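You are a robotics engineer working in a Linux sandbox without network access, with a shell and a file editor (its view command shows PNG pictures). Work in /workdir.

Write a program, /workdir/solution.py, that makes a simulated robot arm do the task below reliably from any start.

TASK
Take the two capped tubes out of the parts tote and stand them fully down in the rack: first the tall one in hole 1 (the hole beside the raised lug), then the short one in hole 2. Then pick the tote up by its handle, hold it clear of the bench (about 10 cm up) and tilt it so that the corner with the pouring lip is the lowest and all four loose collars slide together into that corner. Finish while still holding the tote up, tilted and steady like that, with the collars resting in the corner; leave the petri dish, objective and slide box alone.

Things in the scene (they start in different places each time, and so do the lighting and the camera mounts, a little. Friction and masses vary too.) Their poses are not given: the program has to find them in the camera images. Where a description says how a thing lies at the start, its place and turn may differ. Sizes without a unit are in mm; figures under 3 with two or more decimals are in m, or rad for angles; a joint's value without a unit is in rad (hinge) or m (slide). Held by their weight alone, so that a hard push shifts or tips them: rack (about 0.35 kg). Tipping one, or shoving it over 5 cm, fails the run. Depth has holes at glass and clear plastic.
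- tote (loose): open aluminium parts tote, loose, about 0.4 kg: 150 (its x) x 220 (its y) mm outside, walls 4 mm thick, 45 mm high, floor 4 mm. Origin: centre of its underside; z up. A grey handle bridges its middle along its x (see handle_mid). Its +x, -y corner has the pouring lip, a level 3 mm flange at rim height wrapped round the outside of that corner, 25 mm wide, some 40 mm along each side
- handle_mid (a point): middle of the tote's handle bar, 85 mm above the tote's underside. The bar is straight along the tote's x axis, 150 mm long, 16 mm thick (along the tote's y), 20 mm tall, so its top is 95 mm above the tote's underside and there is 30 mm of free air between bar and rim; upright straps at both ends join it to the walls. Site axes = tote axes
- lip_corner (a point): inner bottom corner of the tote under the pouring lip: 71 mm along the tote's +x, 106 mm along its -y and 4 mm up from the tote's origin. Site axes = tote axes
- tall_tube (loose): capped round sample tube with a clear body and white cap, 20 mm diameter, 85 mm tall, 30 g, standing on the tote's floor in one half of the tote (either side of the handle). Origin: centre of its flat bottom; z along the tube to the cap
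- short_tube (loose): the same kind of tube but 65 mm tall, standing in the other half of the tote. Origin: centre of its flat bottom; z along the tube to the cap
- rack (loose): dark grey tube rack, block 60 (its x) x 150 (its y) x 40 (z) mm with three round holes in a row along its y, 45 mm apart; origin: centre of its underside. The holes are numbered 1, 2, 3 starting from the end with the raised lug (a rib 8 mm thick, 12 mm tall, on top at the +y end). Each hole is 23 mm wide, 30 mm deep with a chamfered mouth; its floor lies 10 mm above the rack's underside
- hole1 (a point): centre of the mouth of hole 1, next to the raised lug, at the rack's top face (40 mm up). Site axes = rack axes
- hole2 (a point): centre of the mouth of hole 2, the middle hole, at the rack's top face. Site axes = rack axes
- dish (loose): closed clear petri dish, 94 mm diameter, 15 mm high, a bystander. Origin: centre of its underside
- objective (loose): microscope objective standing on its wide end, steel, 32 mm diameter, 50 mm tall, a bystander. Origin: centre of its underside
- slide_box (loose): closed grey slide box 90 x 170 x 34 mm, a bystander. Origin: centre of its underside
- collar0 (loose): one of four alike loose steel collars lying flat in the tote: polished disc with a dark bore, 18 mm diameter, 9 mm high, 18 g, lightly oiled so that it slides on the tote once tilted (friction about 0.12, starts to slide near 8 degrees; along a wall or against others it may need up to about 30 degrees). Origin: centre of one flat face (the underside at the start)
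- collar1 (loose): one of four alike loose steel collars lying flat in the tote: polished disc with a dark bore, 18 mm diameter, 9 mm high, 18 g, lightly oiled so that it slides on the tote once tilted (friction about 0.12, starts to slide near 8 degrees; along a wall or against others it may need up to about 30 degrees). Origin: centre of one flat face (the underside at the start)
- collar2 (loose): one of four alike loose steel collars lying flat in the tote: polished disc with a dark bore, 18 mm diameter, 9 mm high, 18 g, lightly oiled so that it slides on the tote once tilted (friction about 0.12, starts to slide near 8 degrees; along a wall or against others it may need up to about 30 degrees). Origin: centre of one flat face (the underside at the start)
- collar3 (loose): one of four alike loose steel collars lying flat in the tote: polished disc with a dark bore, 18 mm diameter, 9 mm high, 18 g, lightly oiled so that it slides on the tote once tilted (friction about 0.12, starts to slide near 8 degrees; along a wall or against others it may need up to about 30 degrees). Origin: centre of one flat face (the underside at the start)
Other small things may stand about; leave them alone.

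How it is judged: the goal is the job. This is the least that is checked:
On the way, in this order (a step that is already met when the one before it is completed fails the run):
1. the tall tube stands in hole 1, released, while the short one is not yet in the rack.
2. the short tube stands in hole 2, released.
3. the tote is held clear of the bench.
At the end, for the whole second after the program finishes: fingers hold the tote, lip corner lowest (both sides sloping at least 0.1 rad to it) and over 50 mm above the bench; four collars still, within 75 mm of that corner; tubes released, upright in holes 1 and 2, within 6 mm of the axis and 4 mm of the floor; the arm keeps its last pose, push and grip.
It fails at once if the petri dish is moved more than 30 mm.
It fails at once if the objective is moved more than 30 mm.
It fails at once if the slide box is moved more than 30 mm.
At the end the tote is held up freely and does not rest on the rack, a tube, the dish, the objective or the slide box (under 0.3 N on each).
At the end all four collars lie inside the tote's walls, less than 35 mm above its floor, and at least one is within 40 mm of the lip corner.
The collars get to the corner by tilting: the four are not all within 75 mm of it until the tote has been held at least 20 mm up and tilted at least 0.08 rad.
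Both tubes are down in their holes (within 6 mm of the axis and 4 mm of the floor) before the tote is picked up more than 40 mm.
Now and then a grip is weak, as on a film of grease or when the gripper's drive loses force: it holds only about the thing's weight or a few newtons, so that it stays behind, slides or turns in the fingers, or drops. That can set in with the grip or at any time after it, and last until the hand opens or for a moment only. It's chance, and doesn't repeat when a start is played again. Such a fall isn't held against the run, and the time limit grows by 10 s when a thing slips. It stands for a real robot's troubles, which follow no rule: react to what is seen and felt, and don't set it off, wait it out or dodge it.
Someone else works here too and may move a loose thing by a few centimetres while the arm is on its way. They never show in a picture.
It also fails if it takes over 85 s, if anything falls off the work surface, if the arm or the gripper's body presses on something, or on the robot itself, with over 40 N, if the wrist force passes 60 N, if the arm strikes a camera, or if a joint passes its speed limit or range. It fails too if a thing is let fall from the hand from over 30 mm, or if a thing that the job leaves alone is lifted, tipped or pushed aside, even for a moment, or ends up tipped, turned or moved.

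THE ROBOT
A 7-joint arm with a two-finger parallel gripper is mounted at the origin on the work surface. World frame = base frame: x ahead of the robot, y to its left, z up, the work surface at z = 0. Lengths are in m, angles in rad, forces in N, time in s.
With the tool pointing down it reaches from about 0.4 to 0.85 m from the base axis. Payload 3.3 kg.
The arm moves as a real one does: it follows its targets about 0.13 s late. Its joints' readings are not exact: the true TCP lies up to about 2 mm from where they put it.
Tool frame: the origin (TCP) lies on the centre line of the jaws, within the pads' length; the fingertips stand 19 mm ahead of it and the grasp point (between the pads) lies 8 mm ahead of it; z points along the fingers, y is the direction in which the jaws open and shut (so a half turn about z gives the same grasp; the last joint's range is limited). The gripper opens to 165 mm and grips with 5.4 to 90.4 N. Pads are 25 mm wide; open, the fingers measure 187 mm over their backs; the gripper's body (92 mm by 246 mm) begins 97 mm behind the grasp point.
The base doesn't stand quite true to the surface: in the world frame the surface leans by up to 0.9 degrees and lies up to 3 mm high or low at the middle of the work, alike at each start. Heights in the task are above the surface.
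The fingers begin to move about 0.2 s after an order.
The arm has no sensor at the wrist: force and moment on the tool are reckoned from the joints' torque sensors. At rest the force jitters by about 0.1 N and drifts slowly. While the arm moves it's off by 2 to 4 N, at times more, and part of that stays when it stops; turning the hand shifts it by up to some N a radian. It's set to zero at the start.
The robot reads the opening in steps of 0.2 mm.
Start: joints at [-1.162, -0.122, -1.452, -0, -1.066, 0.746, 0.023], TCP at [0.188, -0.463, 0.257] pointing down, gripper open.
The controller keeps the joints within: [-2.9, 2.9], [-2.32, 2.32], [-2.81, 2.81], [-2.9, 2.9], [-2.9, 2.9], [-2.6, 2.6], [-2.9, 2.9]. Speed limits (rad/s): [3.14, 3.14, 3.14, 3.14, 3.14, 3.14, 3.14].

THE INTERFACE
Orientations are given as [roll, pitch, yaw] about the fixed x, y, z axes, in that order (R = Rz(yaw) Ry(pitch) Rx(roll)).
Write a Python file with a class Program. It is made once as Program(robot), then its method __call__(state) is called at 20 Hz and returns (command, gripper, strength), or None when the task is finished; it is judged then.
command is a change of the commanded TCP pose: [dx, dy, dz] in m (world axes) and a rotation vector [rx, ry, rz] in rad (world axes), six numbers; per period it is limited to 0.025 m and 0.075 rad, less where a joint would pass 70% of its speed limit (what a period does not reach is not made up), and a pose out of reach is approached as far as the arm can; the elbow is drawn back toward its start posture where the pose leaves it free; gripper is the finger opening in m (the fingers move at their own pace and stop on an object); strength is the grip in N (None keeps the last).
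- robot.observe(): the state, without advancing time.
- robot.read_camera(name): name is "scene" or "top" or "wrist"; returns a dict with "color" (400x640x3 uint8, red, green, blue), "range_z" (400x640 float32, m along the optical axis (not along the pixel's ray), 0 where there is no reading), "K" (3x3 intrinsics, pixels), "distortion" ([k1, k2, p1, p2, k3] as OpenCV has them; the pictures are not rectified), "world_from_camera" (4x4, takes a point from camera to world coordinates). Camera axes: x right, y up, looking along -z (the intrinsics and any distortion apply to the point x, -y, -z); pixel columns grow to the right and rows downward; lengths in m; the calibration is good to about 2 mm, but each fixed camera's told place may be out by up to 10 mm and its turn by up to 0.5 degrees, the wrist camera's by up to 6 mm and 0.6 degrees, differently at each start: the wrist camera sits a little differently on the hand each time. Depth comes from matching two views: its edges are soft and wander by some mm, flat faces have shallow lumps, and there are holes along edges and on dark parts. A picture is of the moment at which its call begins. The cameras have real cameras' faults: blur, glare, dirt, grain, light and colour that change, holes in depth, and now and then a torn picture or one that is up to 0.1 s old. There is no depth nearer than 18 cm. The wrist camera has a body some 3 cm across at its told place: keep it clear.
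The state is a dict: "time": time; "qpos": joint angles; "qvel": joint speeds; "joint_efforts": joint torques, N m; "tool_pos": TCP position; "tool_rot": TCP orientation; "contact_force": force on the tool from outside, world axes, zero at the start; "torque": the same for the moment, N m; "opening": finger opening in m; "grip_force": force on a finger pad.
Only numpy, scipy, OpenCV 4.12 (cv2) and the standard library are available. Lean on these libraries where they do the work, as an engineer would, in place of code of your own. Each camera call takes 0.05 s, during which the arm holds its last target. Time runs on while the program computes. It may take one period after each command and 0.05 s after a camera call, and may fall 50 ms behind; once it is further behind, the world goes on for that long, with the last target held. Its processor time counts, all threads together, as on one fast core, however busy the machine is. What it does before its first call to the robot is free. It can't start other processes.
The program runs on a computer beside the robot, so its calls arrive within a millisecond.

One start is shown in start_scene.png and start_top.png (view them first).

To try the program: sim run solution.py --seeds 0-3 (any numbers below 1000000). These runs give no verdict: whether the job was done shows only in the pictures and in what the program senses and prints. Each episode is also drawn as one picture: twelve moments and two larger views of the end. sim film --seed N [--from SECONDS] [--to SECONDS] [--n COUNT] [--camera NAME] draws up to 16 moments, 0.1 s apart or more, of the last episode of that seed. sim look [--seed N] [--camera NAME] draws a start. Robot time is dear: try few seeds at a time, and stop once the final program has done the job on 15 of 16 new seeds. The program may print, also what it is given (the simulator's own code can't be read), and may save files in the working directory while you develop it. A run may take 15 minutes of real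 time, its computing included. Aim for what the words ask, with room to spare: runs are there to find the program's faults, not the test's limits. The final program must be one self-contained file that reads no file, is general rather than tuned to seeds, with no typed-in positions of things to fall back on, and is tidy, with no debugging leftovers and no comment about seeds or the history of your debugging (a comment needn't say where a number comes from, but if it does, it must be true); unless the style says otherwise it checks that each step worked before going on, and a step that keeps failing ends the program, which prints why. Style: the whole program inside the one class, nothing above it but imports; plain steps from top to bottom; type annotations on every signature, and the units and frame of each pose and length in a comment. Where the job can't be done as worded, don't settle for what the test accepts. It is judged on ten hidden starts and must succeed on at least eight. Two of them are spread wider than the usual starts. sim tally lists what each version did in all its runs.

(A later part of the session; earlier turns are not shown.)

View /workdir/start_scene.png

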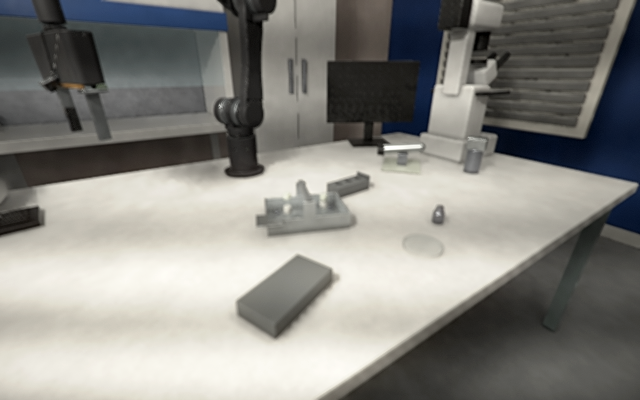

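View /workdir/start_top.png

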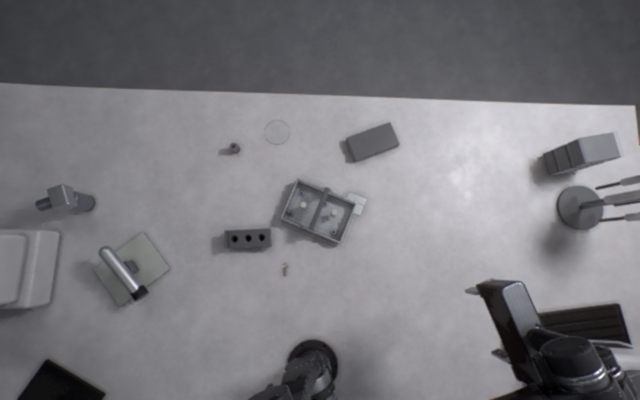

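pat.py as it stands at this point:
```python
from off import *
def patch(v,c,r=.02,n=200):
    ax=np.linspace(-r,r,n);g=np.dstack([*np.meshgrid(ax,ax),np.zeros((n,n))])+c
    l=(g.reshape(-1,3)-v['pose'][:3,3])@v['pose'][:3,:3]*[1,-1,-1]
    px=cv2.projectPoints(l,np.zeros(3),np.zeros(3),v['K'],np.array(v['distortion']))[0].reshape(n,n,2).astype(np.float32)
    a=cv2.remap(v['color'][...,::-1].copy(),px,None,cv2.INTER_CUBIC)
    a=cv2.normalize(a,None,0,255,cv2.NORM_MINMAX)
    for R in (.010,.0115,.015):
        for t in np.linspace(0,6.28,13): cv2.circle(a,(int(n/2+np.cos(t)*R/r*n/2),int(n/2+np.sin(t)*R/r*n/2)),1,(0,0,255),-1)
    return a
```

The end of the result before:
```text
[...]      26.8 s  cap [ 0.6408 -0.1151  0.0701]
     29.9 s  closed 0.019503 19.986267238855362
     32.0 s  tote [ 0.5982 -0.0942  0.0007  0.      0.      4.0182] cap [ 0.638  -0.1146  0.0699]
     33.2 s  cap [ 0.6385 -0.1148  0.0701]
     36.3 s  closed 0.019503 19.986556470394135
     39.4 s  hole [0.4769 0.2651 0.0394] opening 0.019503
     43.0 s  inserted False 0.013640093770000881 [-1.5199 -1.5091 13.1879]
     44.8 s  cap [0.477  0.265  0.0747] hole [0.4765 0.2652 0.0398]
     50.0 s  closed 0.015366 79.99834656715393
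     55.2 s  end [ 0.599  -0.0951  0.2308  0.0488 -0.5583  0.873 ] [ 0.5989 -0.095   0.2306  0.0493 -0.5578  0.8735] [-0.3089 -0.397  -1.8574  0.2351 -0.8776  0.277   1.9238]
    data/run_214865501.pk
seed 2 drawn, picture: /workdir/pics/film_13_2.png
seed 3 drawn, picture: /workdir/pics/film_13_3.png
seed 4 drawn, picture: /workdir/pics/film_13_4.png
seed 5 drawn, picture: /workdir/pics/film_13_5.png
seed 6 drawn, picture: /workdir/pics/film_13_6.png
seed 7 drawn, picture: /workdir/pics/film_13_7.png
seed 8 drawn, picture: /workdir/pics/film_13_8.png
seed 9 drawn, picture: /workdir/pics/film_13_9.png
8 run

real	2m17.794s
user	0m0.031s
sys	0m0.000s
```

```bash
cd /workdir; grep "trim\|seed\|     cap" out.txt | head -120; python3 - <<'E'
from pat import *
p=prog()
log,views=pickle.load(open(f'data/run_214865501.pk','rb'))
for s in log:
    if 27<s['time']<31.3 or (35.8<s['time']<43.5 and round(s['time']*20)%4==0): 
        p.state=s;p.bench_from_world=views[-1]['bw'];p.pose=s['cmd']
        print(round(s['time'],2),s['cmd'][:3],(p.measured_pose()-s['cmd'])[:3]*1000,s['contact_force'],round(s['opening'],4),round(s['grip_force'],1))
E
```

```text
seed 2: ran (47.83 s, 1.52 s of it while the program computed)
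      8.4 s     cap [ 0.5345 -0.0325  0.09  ] spread [0.0075 0.0093] colour [-0.2651  1.4057] 0.66
      9.8 s     cap [ 0.5339 -0.0312  0.0897] spread [0.0076 0.008 ] colour [0.0722 0.3775] 0.61
     10.7 s     trim [ 0.552  -0.07    0.247  -0.2407 -0.3768  0.6943]
     16.6 s     trim [-0.0825  0.5002 -0.1484 -0.2848  0.3978  1.8356]
     20.3 s     cap [0.6111 0.2109 0.095 ] spread [0.0076 0.0083] colour [0.1919 0.3291] 0.65
     22.0 s     cap [ 0.523  -0.1472  0.0701] spread [0.0075 0.0088] colour [-0.3926  0.0237] 0.74
     23.2 s     cap [ 0.522  -0.1479  0.0702] spread [0.0078 0.0083] colour [0.324  0.0674] 0.59
     24.2 s     trim [ 0.4632 -0.413   0.2252 -0.4503 -0.4701  0.104 ]
     30.5 s     trim [-0.2842  1.3755 -0.1666 -0.309   0.3807  3.2173]
     31.0 s     trim [ 0.9712 -3.0195  0.2942 -0.1939 -0.2061 -4.7592]
     31.6 s     trim [-0.1808  3.3936  0.5259  1.2034 -1.248   5.7764]
     35.8 s     cap [0.611 0.167 0.075] spread [0.0078 0.0085] colour [-0.1001  0.0209] 0.73
seed 3: ran (49.88 s, 1.53 s of it while the program computed)
      8.9 s     cap [ 0.4826 -0.188   0.0911] spread [0.0071 0.0095] colour [-0.4881  0.4186] 0.71
     10.5 s     cap [ 0.4806 -0.1881  0.0914] spread [0.0076 0.008 ] colour [0.1703 0.357 ] 0.56
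     11.4 s     trim [ 0.9819  0.448   0.0189 -1.0873 -1.2508  1.2468]
     11.8 s     trim [ 0.0583 -0.1212  0.0548 -0.213  -0.8386 -0.1598]
     18.4 s     trim [-0.7566  0.2715 -0.1416  0.3769  0.7366  0.426 ]
     18.8 s     trim [ 0.208  -0.5408  0.4478 -0.4119 -0.2877 -0.6345]
     22.5 s     cap [0.4675 0.383  0.0951] spread [0.0078 0.0079] colour [-0.4634 -0.1506] 0.62
     25.0 s     cap [ 0.5793 -0.1417  0.071 ] spread [0.0072 0.0085] colour [1.195  1.0678] 0.61
     26.2 s     cap [ 0.5807 -0.1415  0.071 ] spread [0.0079 0.0081] colour [0.2453 0.7798] 0.42
     27.2 s     trim [ 0.6705 -0.3668  0.1818 -0.6995 -0.1674 -0.7125]
     33.9 s     trim [ 0.1143  0.003   0.0415  0.0896 -0.1671 -0.0699]
     37.8 s     cap [0.4663 0.338  0.0752] spread [0.008  0.0081] colour [-0.2506 -0.3335] 0.67
seed 4: ran (53.24 s, 1.49 s of it while the program computed)
      9.6 s     cap [ 0.4874 -0.2167  0.0911] spread [0.0078 0.0096] colour [-1.6063  0.5082] 0.48
     10.8 s     cap [ 0.4863 -0.216   0.0916] spread [0.008  0.0083] colour [-0.6687  0.5827] 0.07
     11.7 s     trim [ 0.4468 -0.0608 -0.1354 -0.1591  1.1342  0.5623]
     18.8 s     trim [ 0.262   0.0859 -0.3675 -0.7575  1.6565  1.1433]
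     22.7 s     cap [0.5873 0.3621 0.0948] spread [0.0078 0.0084] colour [-0.3099  0.0503] 0.73
     25.3 s     cap [ 0.5712 -0.2885  0.0714] spread [0.008  0.0089] colour [ 0.4006 -0.2595] 0.48
     26.5 s     cap [ 0.5715 -0.2891  0.0717] spread [0.0078 0.0085] colour [ 0.1113 -0.1878] 0.52
     27.5 s     trim [-0.1358 -1.1902 -0.1672 -0.5825  0.8474 -1.1777]
     27.9 s     trim [ 0.349   0.9579  0.1503 -0.4131  0.0881  1.1306]
     28.3 s     trim [ 0.5757  1.4479  0.0932  0.5152 -0.3151  2.4538]
     35.8 s     trim [-0.6761 -1.1979 -0.4928 -1.0669  1.328  -1.2915]
     36.2 s     trim [-0.4042 -0.3363  0.6667 -0.5273  0.4317 -0.2064]
     36.6 s     trim [ 0.9742  0.518   0.8224  1.4923 -2.8364  0.2348]
     40.7 s     cap [0.5873 0.3166 0.0747] spread [0.0079 0.0088] colour [-0.122   0.3397] 0.78
seed 5: ran (50.43 s, 1.52 s of it while the program computed)
      8.3 s     cap [0.5392 0.0228 0.0899] spread [0.0076 0.0084] colour [-0.4961  1.0867] 0.48
      9.6 s     cap [0.5377 0.0241 0.0892] spread [0.0078 0.0084] colour [ 0.48   -0.2665] 0.54
     10.6 s     trim [-0.2303  0.0037 -0.1537 -0.5413  0.5408  0.5398]
     17.6 s     trim [-0.4445 -0.2665 -0.3008  0.6681  0.473  -0.6117]
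     21.5 s     cap [0.3791 0.3584 0.0946] spread [0.0078 0.0082] colour [-0.304  0.684] 0.67
     23.6 s     cap [ 0.6199 -0.0325  0.0701] spread [0.0076 0.0091] colour [-0.0423 -0.4335] 0.72
     24.8 s     cap [ 0.6203 -0.0341  0.0694] spread [0.0079 0.0086] colour [-0.7073  0.6078] 0.51
     25.8 s     trim [-0.5528 -1.1188 -0.0649  0.3856  1.193  -2.4562]
     26.3 s     trim [ 0.129   1.9257 -0.0274  0.3989  0.2647  3.0679]
     27.1 s     trim [ 0.5427 -2.7132  0.0384 -0.6353 -1.3768 -3.8354]
     34.2 s     trim [-0.503   1.702  -0.2113  0.5878  0.3263  2.7274]
     34.6 s     trim [ 0.4421 -0.0484  0.3833 -0.0228 -0.2813 -0.6002]
     38.5 s     cap [0.369  0.3148 0.0747] spread [0.0076 0.0083] colour [-0.5056  0.5027] 0.66
seed 6: ran (51.66 s, 1.56 s of it while the program computed)
      8.8 s     cap [ 0.571  -0.2682  0.0907] spread [0.0078 0.0093] colour [-1.3267 -0.3213] 0.36
     10.2 s     cap [ 0.5699 -0.2693  0.0912] spread [0.0077 0.0084] colour [-2.1401 -0.2478] 0.26
     11.2 s     trim [ 0.2716 -1.5452 -0.0198 -0.8062 -0.4565 -2.5065]
     11.6 s     trim [ 0.3468 -0.9338  0.8926 -0.7848 -1.2329 -1.8152]
     12.0 s     trim [ 0.1322  1.6379 -0.5543  1.1957  0.842   2.4066]
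     19.7 s     trim [-0.69    0.5596 -0.4712 -0.0692  0.1373  0.9963]
     20.1 s     trim [ 0.3017 -0.4881  0.3441  0.0723 -0.1968 -1.0937]
     23.8 s     cap [0.5761 0.3604 0.0953] spread [0.0079 0.0087] colour [ 0.4251 -0.1478] 0.65
     26.2 s     cap [ 0.6177 -0.1586  0.0706] spread [0.0081 0.0091] colour [-0.3896  0.6605] 0.55
     27.4 s     cap [ 0.6179 -0.1584  0.0708] spread [0.0078 0.0082] colour [-0.5912  0.3448] 0.23
     28.4 s     trim [ 0.3119 -0.8564 -0.0302 -0.0922 -0.1323 -1.7369]
     28.8 s     trim [ 0.6446  0.1426  0.77   -0.2451 -1.2667  0.504 ]
     29.2 s     trim [-0.0315  0.3634  0.0532  0.1605  0.1658  0.5471]
     35.9 s     trim [-0.879   0.6743 -0.7749  0.682   1.2587  0.8958]
     36.3 s     trim [ 0.1992 -0.4903  0.0576 -0.2703  0.1672 -0.4925]
     40.1 s     cap [0.5618 0.3176 0.0753] spread [0.0078 0.0085] colour [ 0.4069 -0.5164] 0.71
seed 7: ran (47.65 s, 1.55 s of it while the program computed)
      8.5 s     cap [ 0.665  -0.1353  0.0906] spread [0.0074 0.0092] colour [ 1.3094 -0.1481] 0.57
      9.8 s     cap [ 0.6658 -0.1369  0.0907] spread [0.0079 0.0082] colour [0.1939 0.1863] 0.51
     10.8 s     trim [ 1.0291  0.6233 -0.1953 -1.2638 -1.1913  0.7787]
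     11.2 s     trim [ 0.2346 -0.4024  0.2568 -0.7968 -1.192   0.1862]
     17.7 s     trim [-0.3644  0.1719  0.184   0.6433 -0.171   0.8666]
     21.3 s     cap [0.5022 0.2967 0.0954] spread [0.0082 0.0086] colour [-0.2947 -0.6697] 0.68
     23.2 s     cap [ 0.5558 -0.1368  0.0702] spread [0.008  0.0087] colour [-0.8456  0.0129] 0.64
     24.6 s     cap [ 0.555  -0.1366  0.0706] spread [0.0081 0.0084] colour [-0.7604  0.4085] 0.44
     25.6 s     trim [ 0.1484 -0.1256  0.1141 -0.5151 -0.0846  0.2336]
     32.1 s     trim [-0.3895  0.1231  0.1464  0.5065 -0.039   1.0794]
     35.9 s     cap [0.5009 0.2515 0.0753] spread [0.0084 0.0086] colour [ 0.0968 -0.4273] 0.72
seed 8: ran (49.32 s, 1.52 s of it while the program computed)
      8.8 s     cap [0.5165 0.0525 0.089 ] spread [0.0076 0.0079] colour [-1.3764  0.6116] 0.62
     10.1 s     cap [0.5145 0.054  0.089 ] spread [0.0078 0.0081] colour [-0.3735 -0.4731] 0.41
     11.1 s     trim [ 0.3839  0.9271 -0.264  -0.6679  0.7484  2.9684]
     11.6 s     trim [ 0.4965 -2.3467  0.1146 -0.4617 -1.5769 -4.3589]
     12.1 s     trim [-0.7688  2.4368  0.044   0.6476  0.6251  5.037 ]
     19.0 s     trim [-0.128  -1.1286 -0.3476 -0.552   1.3179 -2.4081]
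     19.4 s     trim [-0.0905  0.0449  0.2856  0.2105 -0.023  -0.1726]
     23.2 s     cap [0.4067 0.2762 0.0942] spread [0.0079 0.008 ] colour [-0.1561  0.1991] 0.63
     25.2 s     cap [0.6012 0.0311 0.0691] spread [0.0083 0.0091] colour [0.326  0.1719] 0.44
     26.4 s     cap [0.6012 0.0314 0.0689] spread [0.008  0.0083] colour [-0.434 -0.019] 0.40
     27.4 s     trim [0.4796 0.4456 0.2318 1.242  0.8107 0.4644]
     34.1 s     trim [-0.1419 -0.1184  0.0902 -0.1671  0.3446 -0.1362]
     37.9 s     cap [0.4033 0.2315 0.0743] spread [0.008  0.0081] colour [-0.0245  0.244 ] 0.68
seed 9: ran (56.53 s, 1.73 s of it while the program computed)
      9.7 s     cap [ 0.5655 -0.0585  0.09  ] spread [0.0074 0.0092] colour [-1.1523  1.643 ] 0.50
     10.9 s     cap [ 0.564  -0.0571  0.0901] spread [0.0079 0.0084] colour [-0.0238  0.3145] 0.48
     11.9 s     trim [ 0.7709  0.4812 -0.0275 -1.6439  1.8664  1.778 ]
     12.4 s     trim [-0.1819 -1.2655  0.1327 -0.2073 -0.4234 -3.1649]
     12.8 s     trim [ 0.1268  1.0833  0.1225  0.2922 -0.6123  2.0493]
     19.6 s     trim [-0.1534 -0.1921 -0.5114 -0.4978  1.0187  0.3377]
     23.6 s     cap [0.4691 0.3096 0.0946] spread [0.008  0.0086] colour [-0.0605 -0.0552] 0.58
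     25.6 s     cap [ 0.6403 -0.1146  0.07  ] spread [0.0076 0.0087] colour [0.7914 0.402 ] 0.63
     26.8 s     cap [ 0.6408 -0.1151  0.0701] spread [0.0077 0.0083] colour [-0.1938  0.3657] 0.53
     27.8 s     trim [-0.0388 -0.6904 -0.2974 -0.1525  0.7533 -0.5926]
     32.0 s     cap [ 0.638  -0.1146  0.0699] spread [0.0074 0.0086] colour [1.0383 0.3581] 0.62
     33.2 s     cap [ 0.6385 -0.1148  0.0701] spread [0.0077 0.0083] colour [0.1013 0.0838] 0.49
     34.2 s     trim [ 0.0398 -0.6657 -0.2244 -0.1899  0.5732 -0.5548]
     41.1 s     trim [-0.1592 -0.2658 -0.3473 -0.3701  1.0391  0.1985]
     44.8 s     cap [0.477  0.265  0.0747] spread [0.0081 0.0088] colour [0.2021 0.1844] 0.69
seed 2 drawn, picture: /workdir/pics/film_13_2.png
seed 3 drawn, picture: /workdir/pics/film_13_3.png
seed 4 drawn, picture: /workdir/pics/film_13_4.png
seed 5 drawn, picture: /workdir/pics/film_13_5.png
seed 6 drawn, picture: /workdir/pics/film_13_6.png
seed 7 drawn, picture: /workdir/pics/film_13_7.png
27.03 [ 0.599  -0.0543  0.1391] [-4.727   5.0451 -0.357 ] [-3.974   0.6551  0.9159] 0.055 0.0
27.08 [ 0.6039 -0.0605  0.1381] [-7.0263  9.7006 -0.1039] [-1.8515  3.2696 -0.0748] 0.055 0.0
27.13 [ 0.6107 -0.0697  0.1367] [-8.8695 13.1093  0.7247] [-2.7072  3.0364 -1.4354] 0.055 0.0
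27.18 [ 0.6187 -0.0809  0.135 ] [-10.2916  16.1736   1.4899] [-0.4764  2.6446 -0.9882] 0.055 0.0
27.23 [ 0.6265 -0.0923  0.1333] [-10.6883  17.7569   1.8286] [-1.0414  2.4254 -1.4021] 0.055 0.0
27.28 [ 0.6328 -0.1021  0.1319] [-9.4089 16.9388  1.5645] [-0.4552  1.6469 -1.2158] 0.055 0.0
27.33 [ 0.6371 -0.1091  0.1309] [-6.2004 13.4306  0.8916] [ 2.0956  2.1569 -0.9214] 0.055 0.0
27.38 [ 0.6396 -0.1131  0.1303] [-4.2802  7.4026  0.1811] [ 1.1464 -0.8493 -0.2542] 0.055 0.0
27.43 [ 0.6406 -0.1147  0.1301] [-2.9254  2.5394 -0.4044] [ 0.7969 -0.4159 -1.967 ] 0.055 0.0
27.48 [ 0.6408 -0.1151  0.13  ] [-1.613   1.4539 -0.8307] [ 0.4129  2.6347 -1.8795] 0.055 0.0
27.53 [ 0.6408 -0.1151  0.13  ] [-0.9706  0.3996 -0.8327] [-0.9789  1.2717 -0.4559] 0.055 0.0
27.58 [ 0.6408 -0.1151  0.13  ] [-0.6716 -0.0158 -0.6037] [-1.1182  1.4739 -0.6862] 0.055 0.0
27.63 [ 0.6408 -0.1151  0.13  ] [-0.4136  0.0024 -0.3002] [-0.796   1.5137 -0.6674] 0.055 0.0
27.68 [ 0.6408 -0.1151  0.13  ] [-0.2537  0.0725 -0.0048] [-0.3297  1.5848 -0.9942] 0.055 0.0
27.73 [ 0.6408 -0.1151  0.13  ] [-0.1537  0.226   0.0982] [-0.1668  1.2755 -1.1556] 0.055 0.0
27.78 [ 0.6408 -0.1151  0.13  ] [-0.0836  0.4295  0.1547] [ 0.1615  1.4279 -1.5821] 0.055 0.0
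27.83 [ 0.6408 -0.1151  0.13  ] [0.0388 0.6904 0.2974] [-0.2751  0.8149 -1.8486] 0.055 0.0
28.03 [ 0.6408 -0.1151  0.13  ] [0.3749 2.2369 0.2903] [-1.2975  2.2712 -1.7614] 0.055 0.0
28.08 [ 0.6408 -0.1151  0.1299] [0.3113 1.9349 0.3225] [-2.1788  0.956  -1.8785] 0.055 0.0
28.13 [ 0.6408 -0.1151  0.1296] [0.2048 1.6406 0.4997] [-1.6201  0.9014 -1.212 ] 0.055 0.0
28.18 [ 0.6408 -0.1151  0.1288] [0.1871 1.329  1.2242] [-0.8587  1.0114 -0.9009] 0.055 0.0
28.23 [ 0.6408 -0.1151  0.1273] [0.1348 1.043  2.5454] [-0.6699  0.5315 -0.9391] 0.055 0.0
28.28 [ 0.6408 -0.1151  0.1249] [0.2365 0.7676 4.3752] [-1.3279  0.8168  0.7868] 0.055 0.0
28.33 [ 0.6408 -0.1151  0.1217] [0.5032 0.5376 5.8989] [-0.8727  0.9225  1.1614] 0.055 0.0
28.38 [ 0.6408 -0.1151  0.1178] [0.8083 0.2808 6.792 ] [0.1316 1.2967 0.1612] 0.055 0.0
28.43 [ 0.6408 -0.1151  0.1134] [0.9023 0.1554 7.1886] [0.0476 0.9151 0.6415] 0.055 0.0
28.48 [ 0.6408 -0.1151  0.1088] [0.8234 0.032  7.2822] [-0.4989  0.7359 -0.9286] 0.055 0.0
28.53 [ 0.6408 -0.1151  0.1041] [0.5801 0.0276 7.1846] [-0.1439  0.2122 -0.5865] 0.055 0.0
28.58 [ 0.6408 -0.1151  0.0994] [0.2604 0.0095 6.9325] [-1.0055  1.3503 -0.6576] 0.055 0.0
28.63 [ 0.6408 -0.1151  0.0947] [0.0193 0.0151 6.6637] [-0.6893  1.4348 -0.318 ] 0.055 0.0
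28.68 [ 0.6408 -0.1151  0.09  ] [-0.1394  0.0077  6.4669] [-0.5161  0.3914 -0.3875] 0.055 0.0
28.73 [ 0.6408 -0.1151  0.0853] [-0.2108 -0.0097  6.3881] [-0.7943 -0.208  -0.6336] 0.055 0.0
28.78 [ 0.6408 -0.1151  0.0806] [-0.1841 -0.0862  6.3681] [ 0.2344  1.9871 -0.472 ] 0.055 0.0
28.83 [ 0.6408 -0.1151  0.0762] [-0.2043 -0.1019  6.0758] [-0.3954  1.2484 -0.8893] 0.055 0.0
28.88 [ 0.6408 -0.1151  0.0723] [-0.2606 -0.1176  5.6002] [-1.9486  1.0388 -1.3871] 0.055 0.0
28.93 [ 0.6408 -0.1151  0.0691] [-0.3607 -0.135   4.7868] [-0.5539  1.4229 -1.3691] 0.055 0.0
28.98 [ 0.6408 -0.1151  0.0668] [-0.4591 -0.1641  3.7453] [-0.0205  1.3234 -1.5276] 0.055 0.0
29.03 [ 0.6408 -0.1151  0.0653] [-0.4433 -0.179   2.6985] [-0.6764  0.8948 -1.0102] 0.055 0.0
29.08 [ 0.6408 -0.1151  0.0645] [-0.4653 -0.2043  1.6919] [ 0.4973  1.3379 -0.4437] 0.055 0.0
29.13 [ 0.6408 -0.1151  0.0641] [-0.4066 -0.2696  0.9504] [ 0.7826  0.7738 -0.9457] 0.055 0.0
29.18 [ 0.6408 -0.1151  0.0641] [-0.2687 -0.3854  0.5477] [ 0.2244  1.3996 -0.2924] 0.055 0.0
29.23 [ 0.6408 -0.1151  0.0641] [-0.0908 -0.4098  0.4   ] [-0.113   1.1876  0.1665] 0.055 0.0
29.28 [ 0.6408 -0.1151  0.0641] [-0.062  -0.4272  0.3452] [-0.2517  1.5987  0.1118] 0.055 0.0
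29.33 [ 0.6408 -0.1151  0.0641] [ 0.0281 -0.4493  0.3566] [-0.4525  1.4177 -0.1264] 0.055 0.0
29.38 [ 0.6408 -0.1151  0.0641] [ 0.0722 -0.4698  0.385 ] [-0.3227  1.3638  0.072 ] 0.055 0.0
29.43 [ 0.6408 -0.1151  0.0641] [ 0.093  -0.4655  0.3685] [-0.4174  1.3946 -0.1544] 0.055 0.0
29.48 [ 0.6408 -0.1151  0.0641] [ 0.1101 -0.4724  0.3589] [-0.4925  1.4231  0.0346] 0.055 0.0
29.53 [ 0.6408 -0.1151  0.0641] [ 0.1066 -0.4591  0.3267] [-0.5428  1.3316  0.004 ] 0.055 0.0
29.58 [ 0.6408 -0.1151  0.0641] [ 0.1267 -0.4887  0.3716] [-0.4357  0.9082  0.2603] 0.0492 0.0
29.63 [ 0.6408 -0.1151  0.0641] [ 0.183  -0.4821  0.3889] [-0.2396  0.8669  0.4082] 0.0386 0.0
29.68 [ 0.6408 -0.1151  0.0641] [ 0.1629 -0.4542  0.2753] [-0.2653  1.0978  0.2813] 0.0262 0.0
29.73 [ 0.6408 -0.1151  0.0641] [ 0.1311 -0.4056  0.2313] [-0.8349  1.1636  0.4943] 0.0195 20.0
29.78 [ 0.6408 -0.1151  0.0641] [ 0.1512 -0.3704  0.2237] [-0.7403  1.2507  0.7426] 0.0195 20.0
29.83 [ 0.6408 -0.1151  0.0641] [ 0.1383 -0.375   0.2221] [-0.9737  1.0984  0.7575] 0.0195 20.0
29.88 [ 0.6408 -0.1151  0.0641] [ 0.1608 -0.3696  0.2254] [-0.8929  0.9533  0.7166] 0.0195 20.0
29.93 [ 0.6408 -0.1151  0.0641] [ 0.1518 -0.2848  0.2005] [-1.182   0.7351  0.7758] 0.0197 8.3
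29.98 [ 0.6408 -0.1151  0.0642] [ 0.1652 -0.2488  0.0471] [-0.981   0.9579  0.3632] 0.0199 1.7
30.03 [ 0.6408 -0.1151  0.0649] [ 0.1913 -0.2138 -0.6582] [-0.6601  1.0642  0.2358] 0.0199 1.2
30.08 [ 0.6408 -0.1151  0.0666] [ 0.1615 -0.1604 -2.3827] [-0.6932  1.0599  0.2924] 0.0199 1.2
30.13 [ 0.6408 -0.1151  0.0698] [-0.0761 -0.1529 -5.5711] [-0.1002  0.5863 -1.6863] 0.0199 1.1
30.18 [ 0.6408 -0.1151  0.0748] [-1.387   0.1167 -9.0565] [ 0.3286  1.6676 -1.9288] 0.0199 1.1
30.23 [ 0.6408 -0.1151  0.0816] [ -2.5917   0.3451 -11.9276] [-0.5465  1.6731 -3.2957] 0.0199 1.1
30.28 [ 0.6408 -0.1151  0.0899] [ -3.3134   0.521  -13.8344] [-0.7923  0.9649 -2.6476] 0.0199 1.1
30.33 [ 0.6408 -0.1151  0.0992] [ -2.8606   0.5042 -14.8511] [-0.6181  0.3995 -4.2775] 0.0197 1.1
30.38 [ 0.6408 -0.1151  0.109 ] [ -1.7623   0.3895 -15.1101] [-0.8758  1.4245 -1.6829] 0.0102 0.0
30.43 [ 0.6408 -0.1151  0.119 ] [ -0.4877   0.269  -14.697 ] [-1.4418  1.3784 -1.0892] 0.0035 0.0
30.48 [ 0.6408 -0.1151  0.129 ] [  0.7502   0.1696 -14.1066] [-0.0834  1.7755 -2.684 ] 0.0012 0.0
30.53 [ 0.6408 -0.1151  0.1389] [  1.417    0.129  -13.4576] [ 0.275   0.9744 -1.8844] 0.0004 0.0
30.58 [ 0.6408 -0.1151  0.1482] [  1.3005   0.2455 -12.6165] [-0.3161  0.8789 -1.9077] 0.0004 0.0
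30.63 [ 0.6408 -0.1151  0.1565] [  1.0537   0.3818 -11.4054] [-0.6958  1.6097 -1.8592] 0.0004 0.0
30.68 [ 0.6408 -0.1151  0.1633] [ 0.8337  0.4611 -9.5842] [-0.9802  1.6577 -0.6118] 0.0004 0.0
30.73 [ 0.6408 -0.1151  0.1683] [ 0.6294  0.5599 -7.373 ] [-0.4439  1.1068 -1.1517] 0.0004 0.0
30.78 [ 0.6408 -0.1151  0.1715] [ 0.3802  0.584  -5.0296] [ 0.3344  1.9016 -0.4004] 0.0004 0.0
30.83 [ 0.6408 -0.1151  0.1732] [ 0.1967  0.5236 -2.978 ] [ 0.3565  1.7525 -0.8063] 0.0004 0.0
30.88 [ 0.6408 -0.1151  0.1739] [ 0.0287  0.4878 -1.4935] [-0.6451  1.3818 -0.302 ] 0.0004 0.0
30.93 [ 0.6408 -0.1151  0.174 ] [-0.1454  0.364  -0.624 ] [-0.2048  1.27   -1.1399] 0.0004 0.0
30.98 [ 0.6406 -0.1149  0.1741] [-0.2087  0.1734 -0.5022] [ 0.2039  2.1148 -2.1968] 0.0004 0.0
31.03 [ 0.6399 -0.1139  0.1747] [ 0.408  -0.744  -0.7857] [ 0.0329  2.2695 -3.2614] 0.0004 0.0
31.08 [ 0.6379 -0.1116  0.176 ] [ 2.4896 -3.0746 -0.8578] [-0.6613  0.0656 -1.9581] 0.0004 0.0
31.13 [ 0.6341 -0.1071  0.1786] [ 4.7402 -7.1307 -1.3923] [ 1.2151  0.8876 -1.9746] 0.0061 0.0
31.18 [ 0.6281 -0.1003  0.1826] [  6.3356 -12.297   -3.0461] [ 1.0978 -2.185  -2.0131] 0.0167 0.0
31.23 [ 0.62   -0.0913  0.188 ] [  8.9246 -14.7114  -5.0736] [ 1.0147 -3.3722 -2.8535] 0.0292 0.0
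31.28 [ 0.6099 -0.0805  0.1947] [ 11.8674 -15.9471  -6.9978] [ 1.0952  1.5799 -2.2015] 0.0422 0.0
36.0 [ 0.6385 -0.1148  0.0641] [ 0.1402 -0.4572  0.3794] [-0.8049  1.352  -0.6333] 0.0492 0.0
36.2 [ 0.6385 -0.1148  0.0641] [ 0.1222 -0.3929  0.2681] [-0.3886  1.6977 -0.2439] 0.0195 20.0
36.4 [ 0.6385 -0.1148  0.0642] [ 0.0994 -0.3036  0.1028] [-0.7708  1.5141  0.51  ] 0.0195 20.0
36.6 [ 0.6385 -0.1148  0.0748] [-1.473   0.0799 -9.1112] [-0.2071  1.4488 -3.219 ] 0.0195 20.0
36.8 [ 0.6385 -0.1148  0.109 ] [ -1.6255   0.3431 -15.2346] [-0.4867  0.1727 -1.7042] 0.0195 20.0
37.0 [ 0.6385 -0.1148  0.1482] [  1.0273   0.2195 -12.6909] [-0.0637  2.0177 -1.2408] 0.0199 4.7
37.2 [ 0.6385 -0.1148  0.1715] [ 0.476   0.5705 -5.074 ] [-0.525   1.1075 -0.8902] 0.0195 20.0
37.4 [ 0.6386 -0.1145  0.174 ] [-0.2076  0.1468 -0.3257] [ 0.4702  1.5592 -1.7063] 0.0195 20.0
37.6 [ 0.6398 -0.0925  0.174 ] [ -0.9578 -16.5955   1.0834] [-0.5058 -2.6866 -1.5912] 0.0195 20.0
37.8 [ 0.6387 -0.022   0.174 ] [  2.7419 -30.2428   1.9465] [ 1.1702 -1.5387 -1.4453] 0.0195 20.0
38.0 [0.6278 0.0586 0.174 ] [  6.9067 -29.9928   2.0495] [ 0.7033  0.0317 -1.6176] 0.0195 20.0
38.2 [0.6068 0.136  0.174 ] [ 10.2441 -26.3433   2.0836] [-0.0413 -0.9987 -1.7421] 0.0195 20.0
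38.4 [0.5765 0.2091 0.174 ] [ 13.2515 -24.1428   2.1292] [-0.6727 -0.1871 -1.9449] 0.0195 20.0
38.6 [0.5376 0.2767 0.174 ] [ 16.0252 -21.9324   2.1198] [-0.0483 -0.313  -0.7111] 0.0195 20.0
38.8 [0.4982 0.3296 0.174 ] [ 14.0995 -14.5228   2.2212] [-1.44    0.8274 -1.727 ] 0.0195 20.0
39.0 [0.4849 0.3449 0.174 ] [ 2.797  -1.8583  2.2424] [ 0.0307  0.7729 -0.8876] 0.0195 20.0
39.2 [0.4847 0.3451 0.174 ] [ 0.3559 -0.373   1.1038] [ 0.366  -1.2306 -1.0944] 0.0195 20.0
39.59 [0.4846 0.3427 0.174 ] [1.1931 0.5857 0.1215] [-1.0263 -0.7914 -0.6347] 0.0195 20.0
39.79 [0.4823 0.3044 0.174 ] [ 0.5757 18.2846 -0.04  ] [-0.9531  1.6949 -2.2489] 0.0195 20.0
39.99 [0.4772 0.2674 0.174 ] [1.3426 5.9315 0.5854] [-0.1294 -3.2958 -1.1985] 0.0195 20.0
40.19 [0.4769 0.2651 0.1732] [ 0.1729 -0.0297  1.0005] [-0.6    -1.2372 -0.628 ] 0.0195 20.0
40.39 [0.4769 0.2651 0.1565] [-0.3735 -0.1601  8.7471] [-0.6034 -1.0012  1.5366] 0.0195 20.0
40.59 [0.4769 0.2651 0.1248] [-0.0582  0.1108 10.7138] [ 0.4853 -0.451  -0.8303] 0.0195 20.0
40.79 [0.4769 0.2651 0.1141] [-0.6331 -0.2266  1.9104] [-1.114  -0.3834 -1.9226] 0.0195 20.0
40.99 [0.4769 0.2651 0.114 ] [0.1153 0.1902 0.3898] [-1.2269 -2.1045 -1.2015] 0.0195 20.0
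41.39 [0.4769 0.2651 0.114 ] [0.0632 0.1859 0.1945] [-0.8331 -2.1803 -1.3102] 0.0195 20.0
41.59 [0.4769 0.2651 0.1119] [-0.1951  0.0583  1.2905] [-1.0605 -1.5105 -1.007 ] 0.0195 20.0
41.79 [0.4769 0.2651 0.1052] [-0.1835  0.0717  2.6456] [-0.3896 -0.8414 -0.757 ] 0.0195 20.0
41.99 [0.4769 0.2651 0.0974] [-0.2055 -0.042   2.6339] [-0.9182 -1.8429 -0.7373] 0.0195 20.0
42.19 [0.4769 0.2651 0.0895] [-0.1705 -0.047   2.6972] [-0.2704 -0.749   0.3971] 0.0195 20.0
42.39 [0.4769 0.2651 0.0817] [-0.1045 -0.0013  2.7512] [-0.9318 -1.1377 -0.3703] 0.0195 20.0
42.59 [0.4769 0.2651 0.0739] [-0.103  -0.0014  2.726 ] [-1.8449 -1.4611 -0.9012] 0.0195 20.0
42.79 [0.4769 0.2651 0.0681] [0.0595 0.0478 4.5304] [-2.9994 -1.5282 15.6722] 0.0195 20.0
42.99 [0.4769 0.2651 0.0727] [-0.0686 -0.0061 -0.0768] [-1.5199 -1.5091 13.1879] 0.0195 20.0
43.19 [0.4769 0.2651 0.0727] [-0.0431 -0.044  -0.0566] [-1.1073 -1.1463 12.8114] 0.0195 20.0
43.39 [0.4769 0.2651 0.0727] [ 0.62    0.4049 -0.6739] [-0.5464 -0.5315 -1.4757] 0.0483 0.0
```

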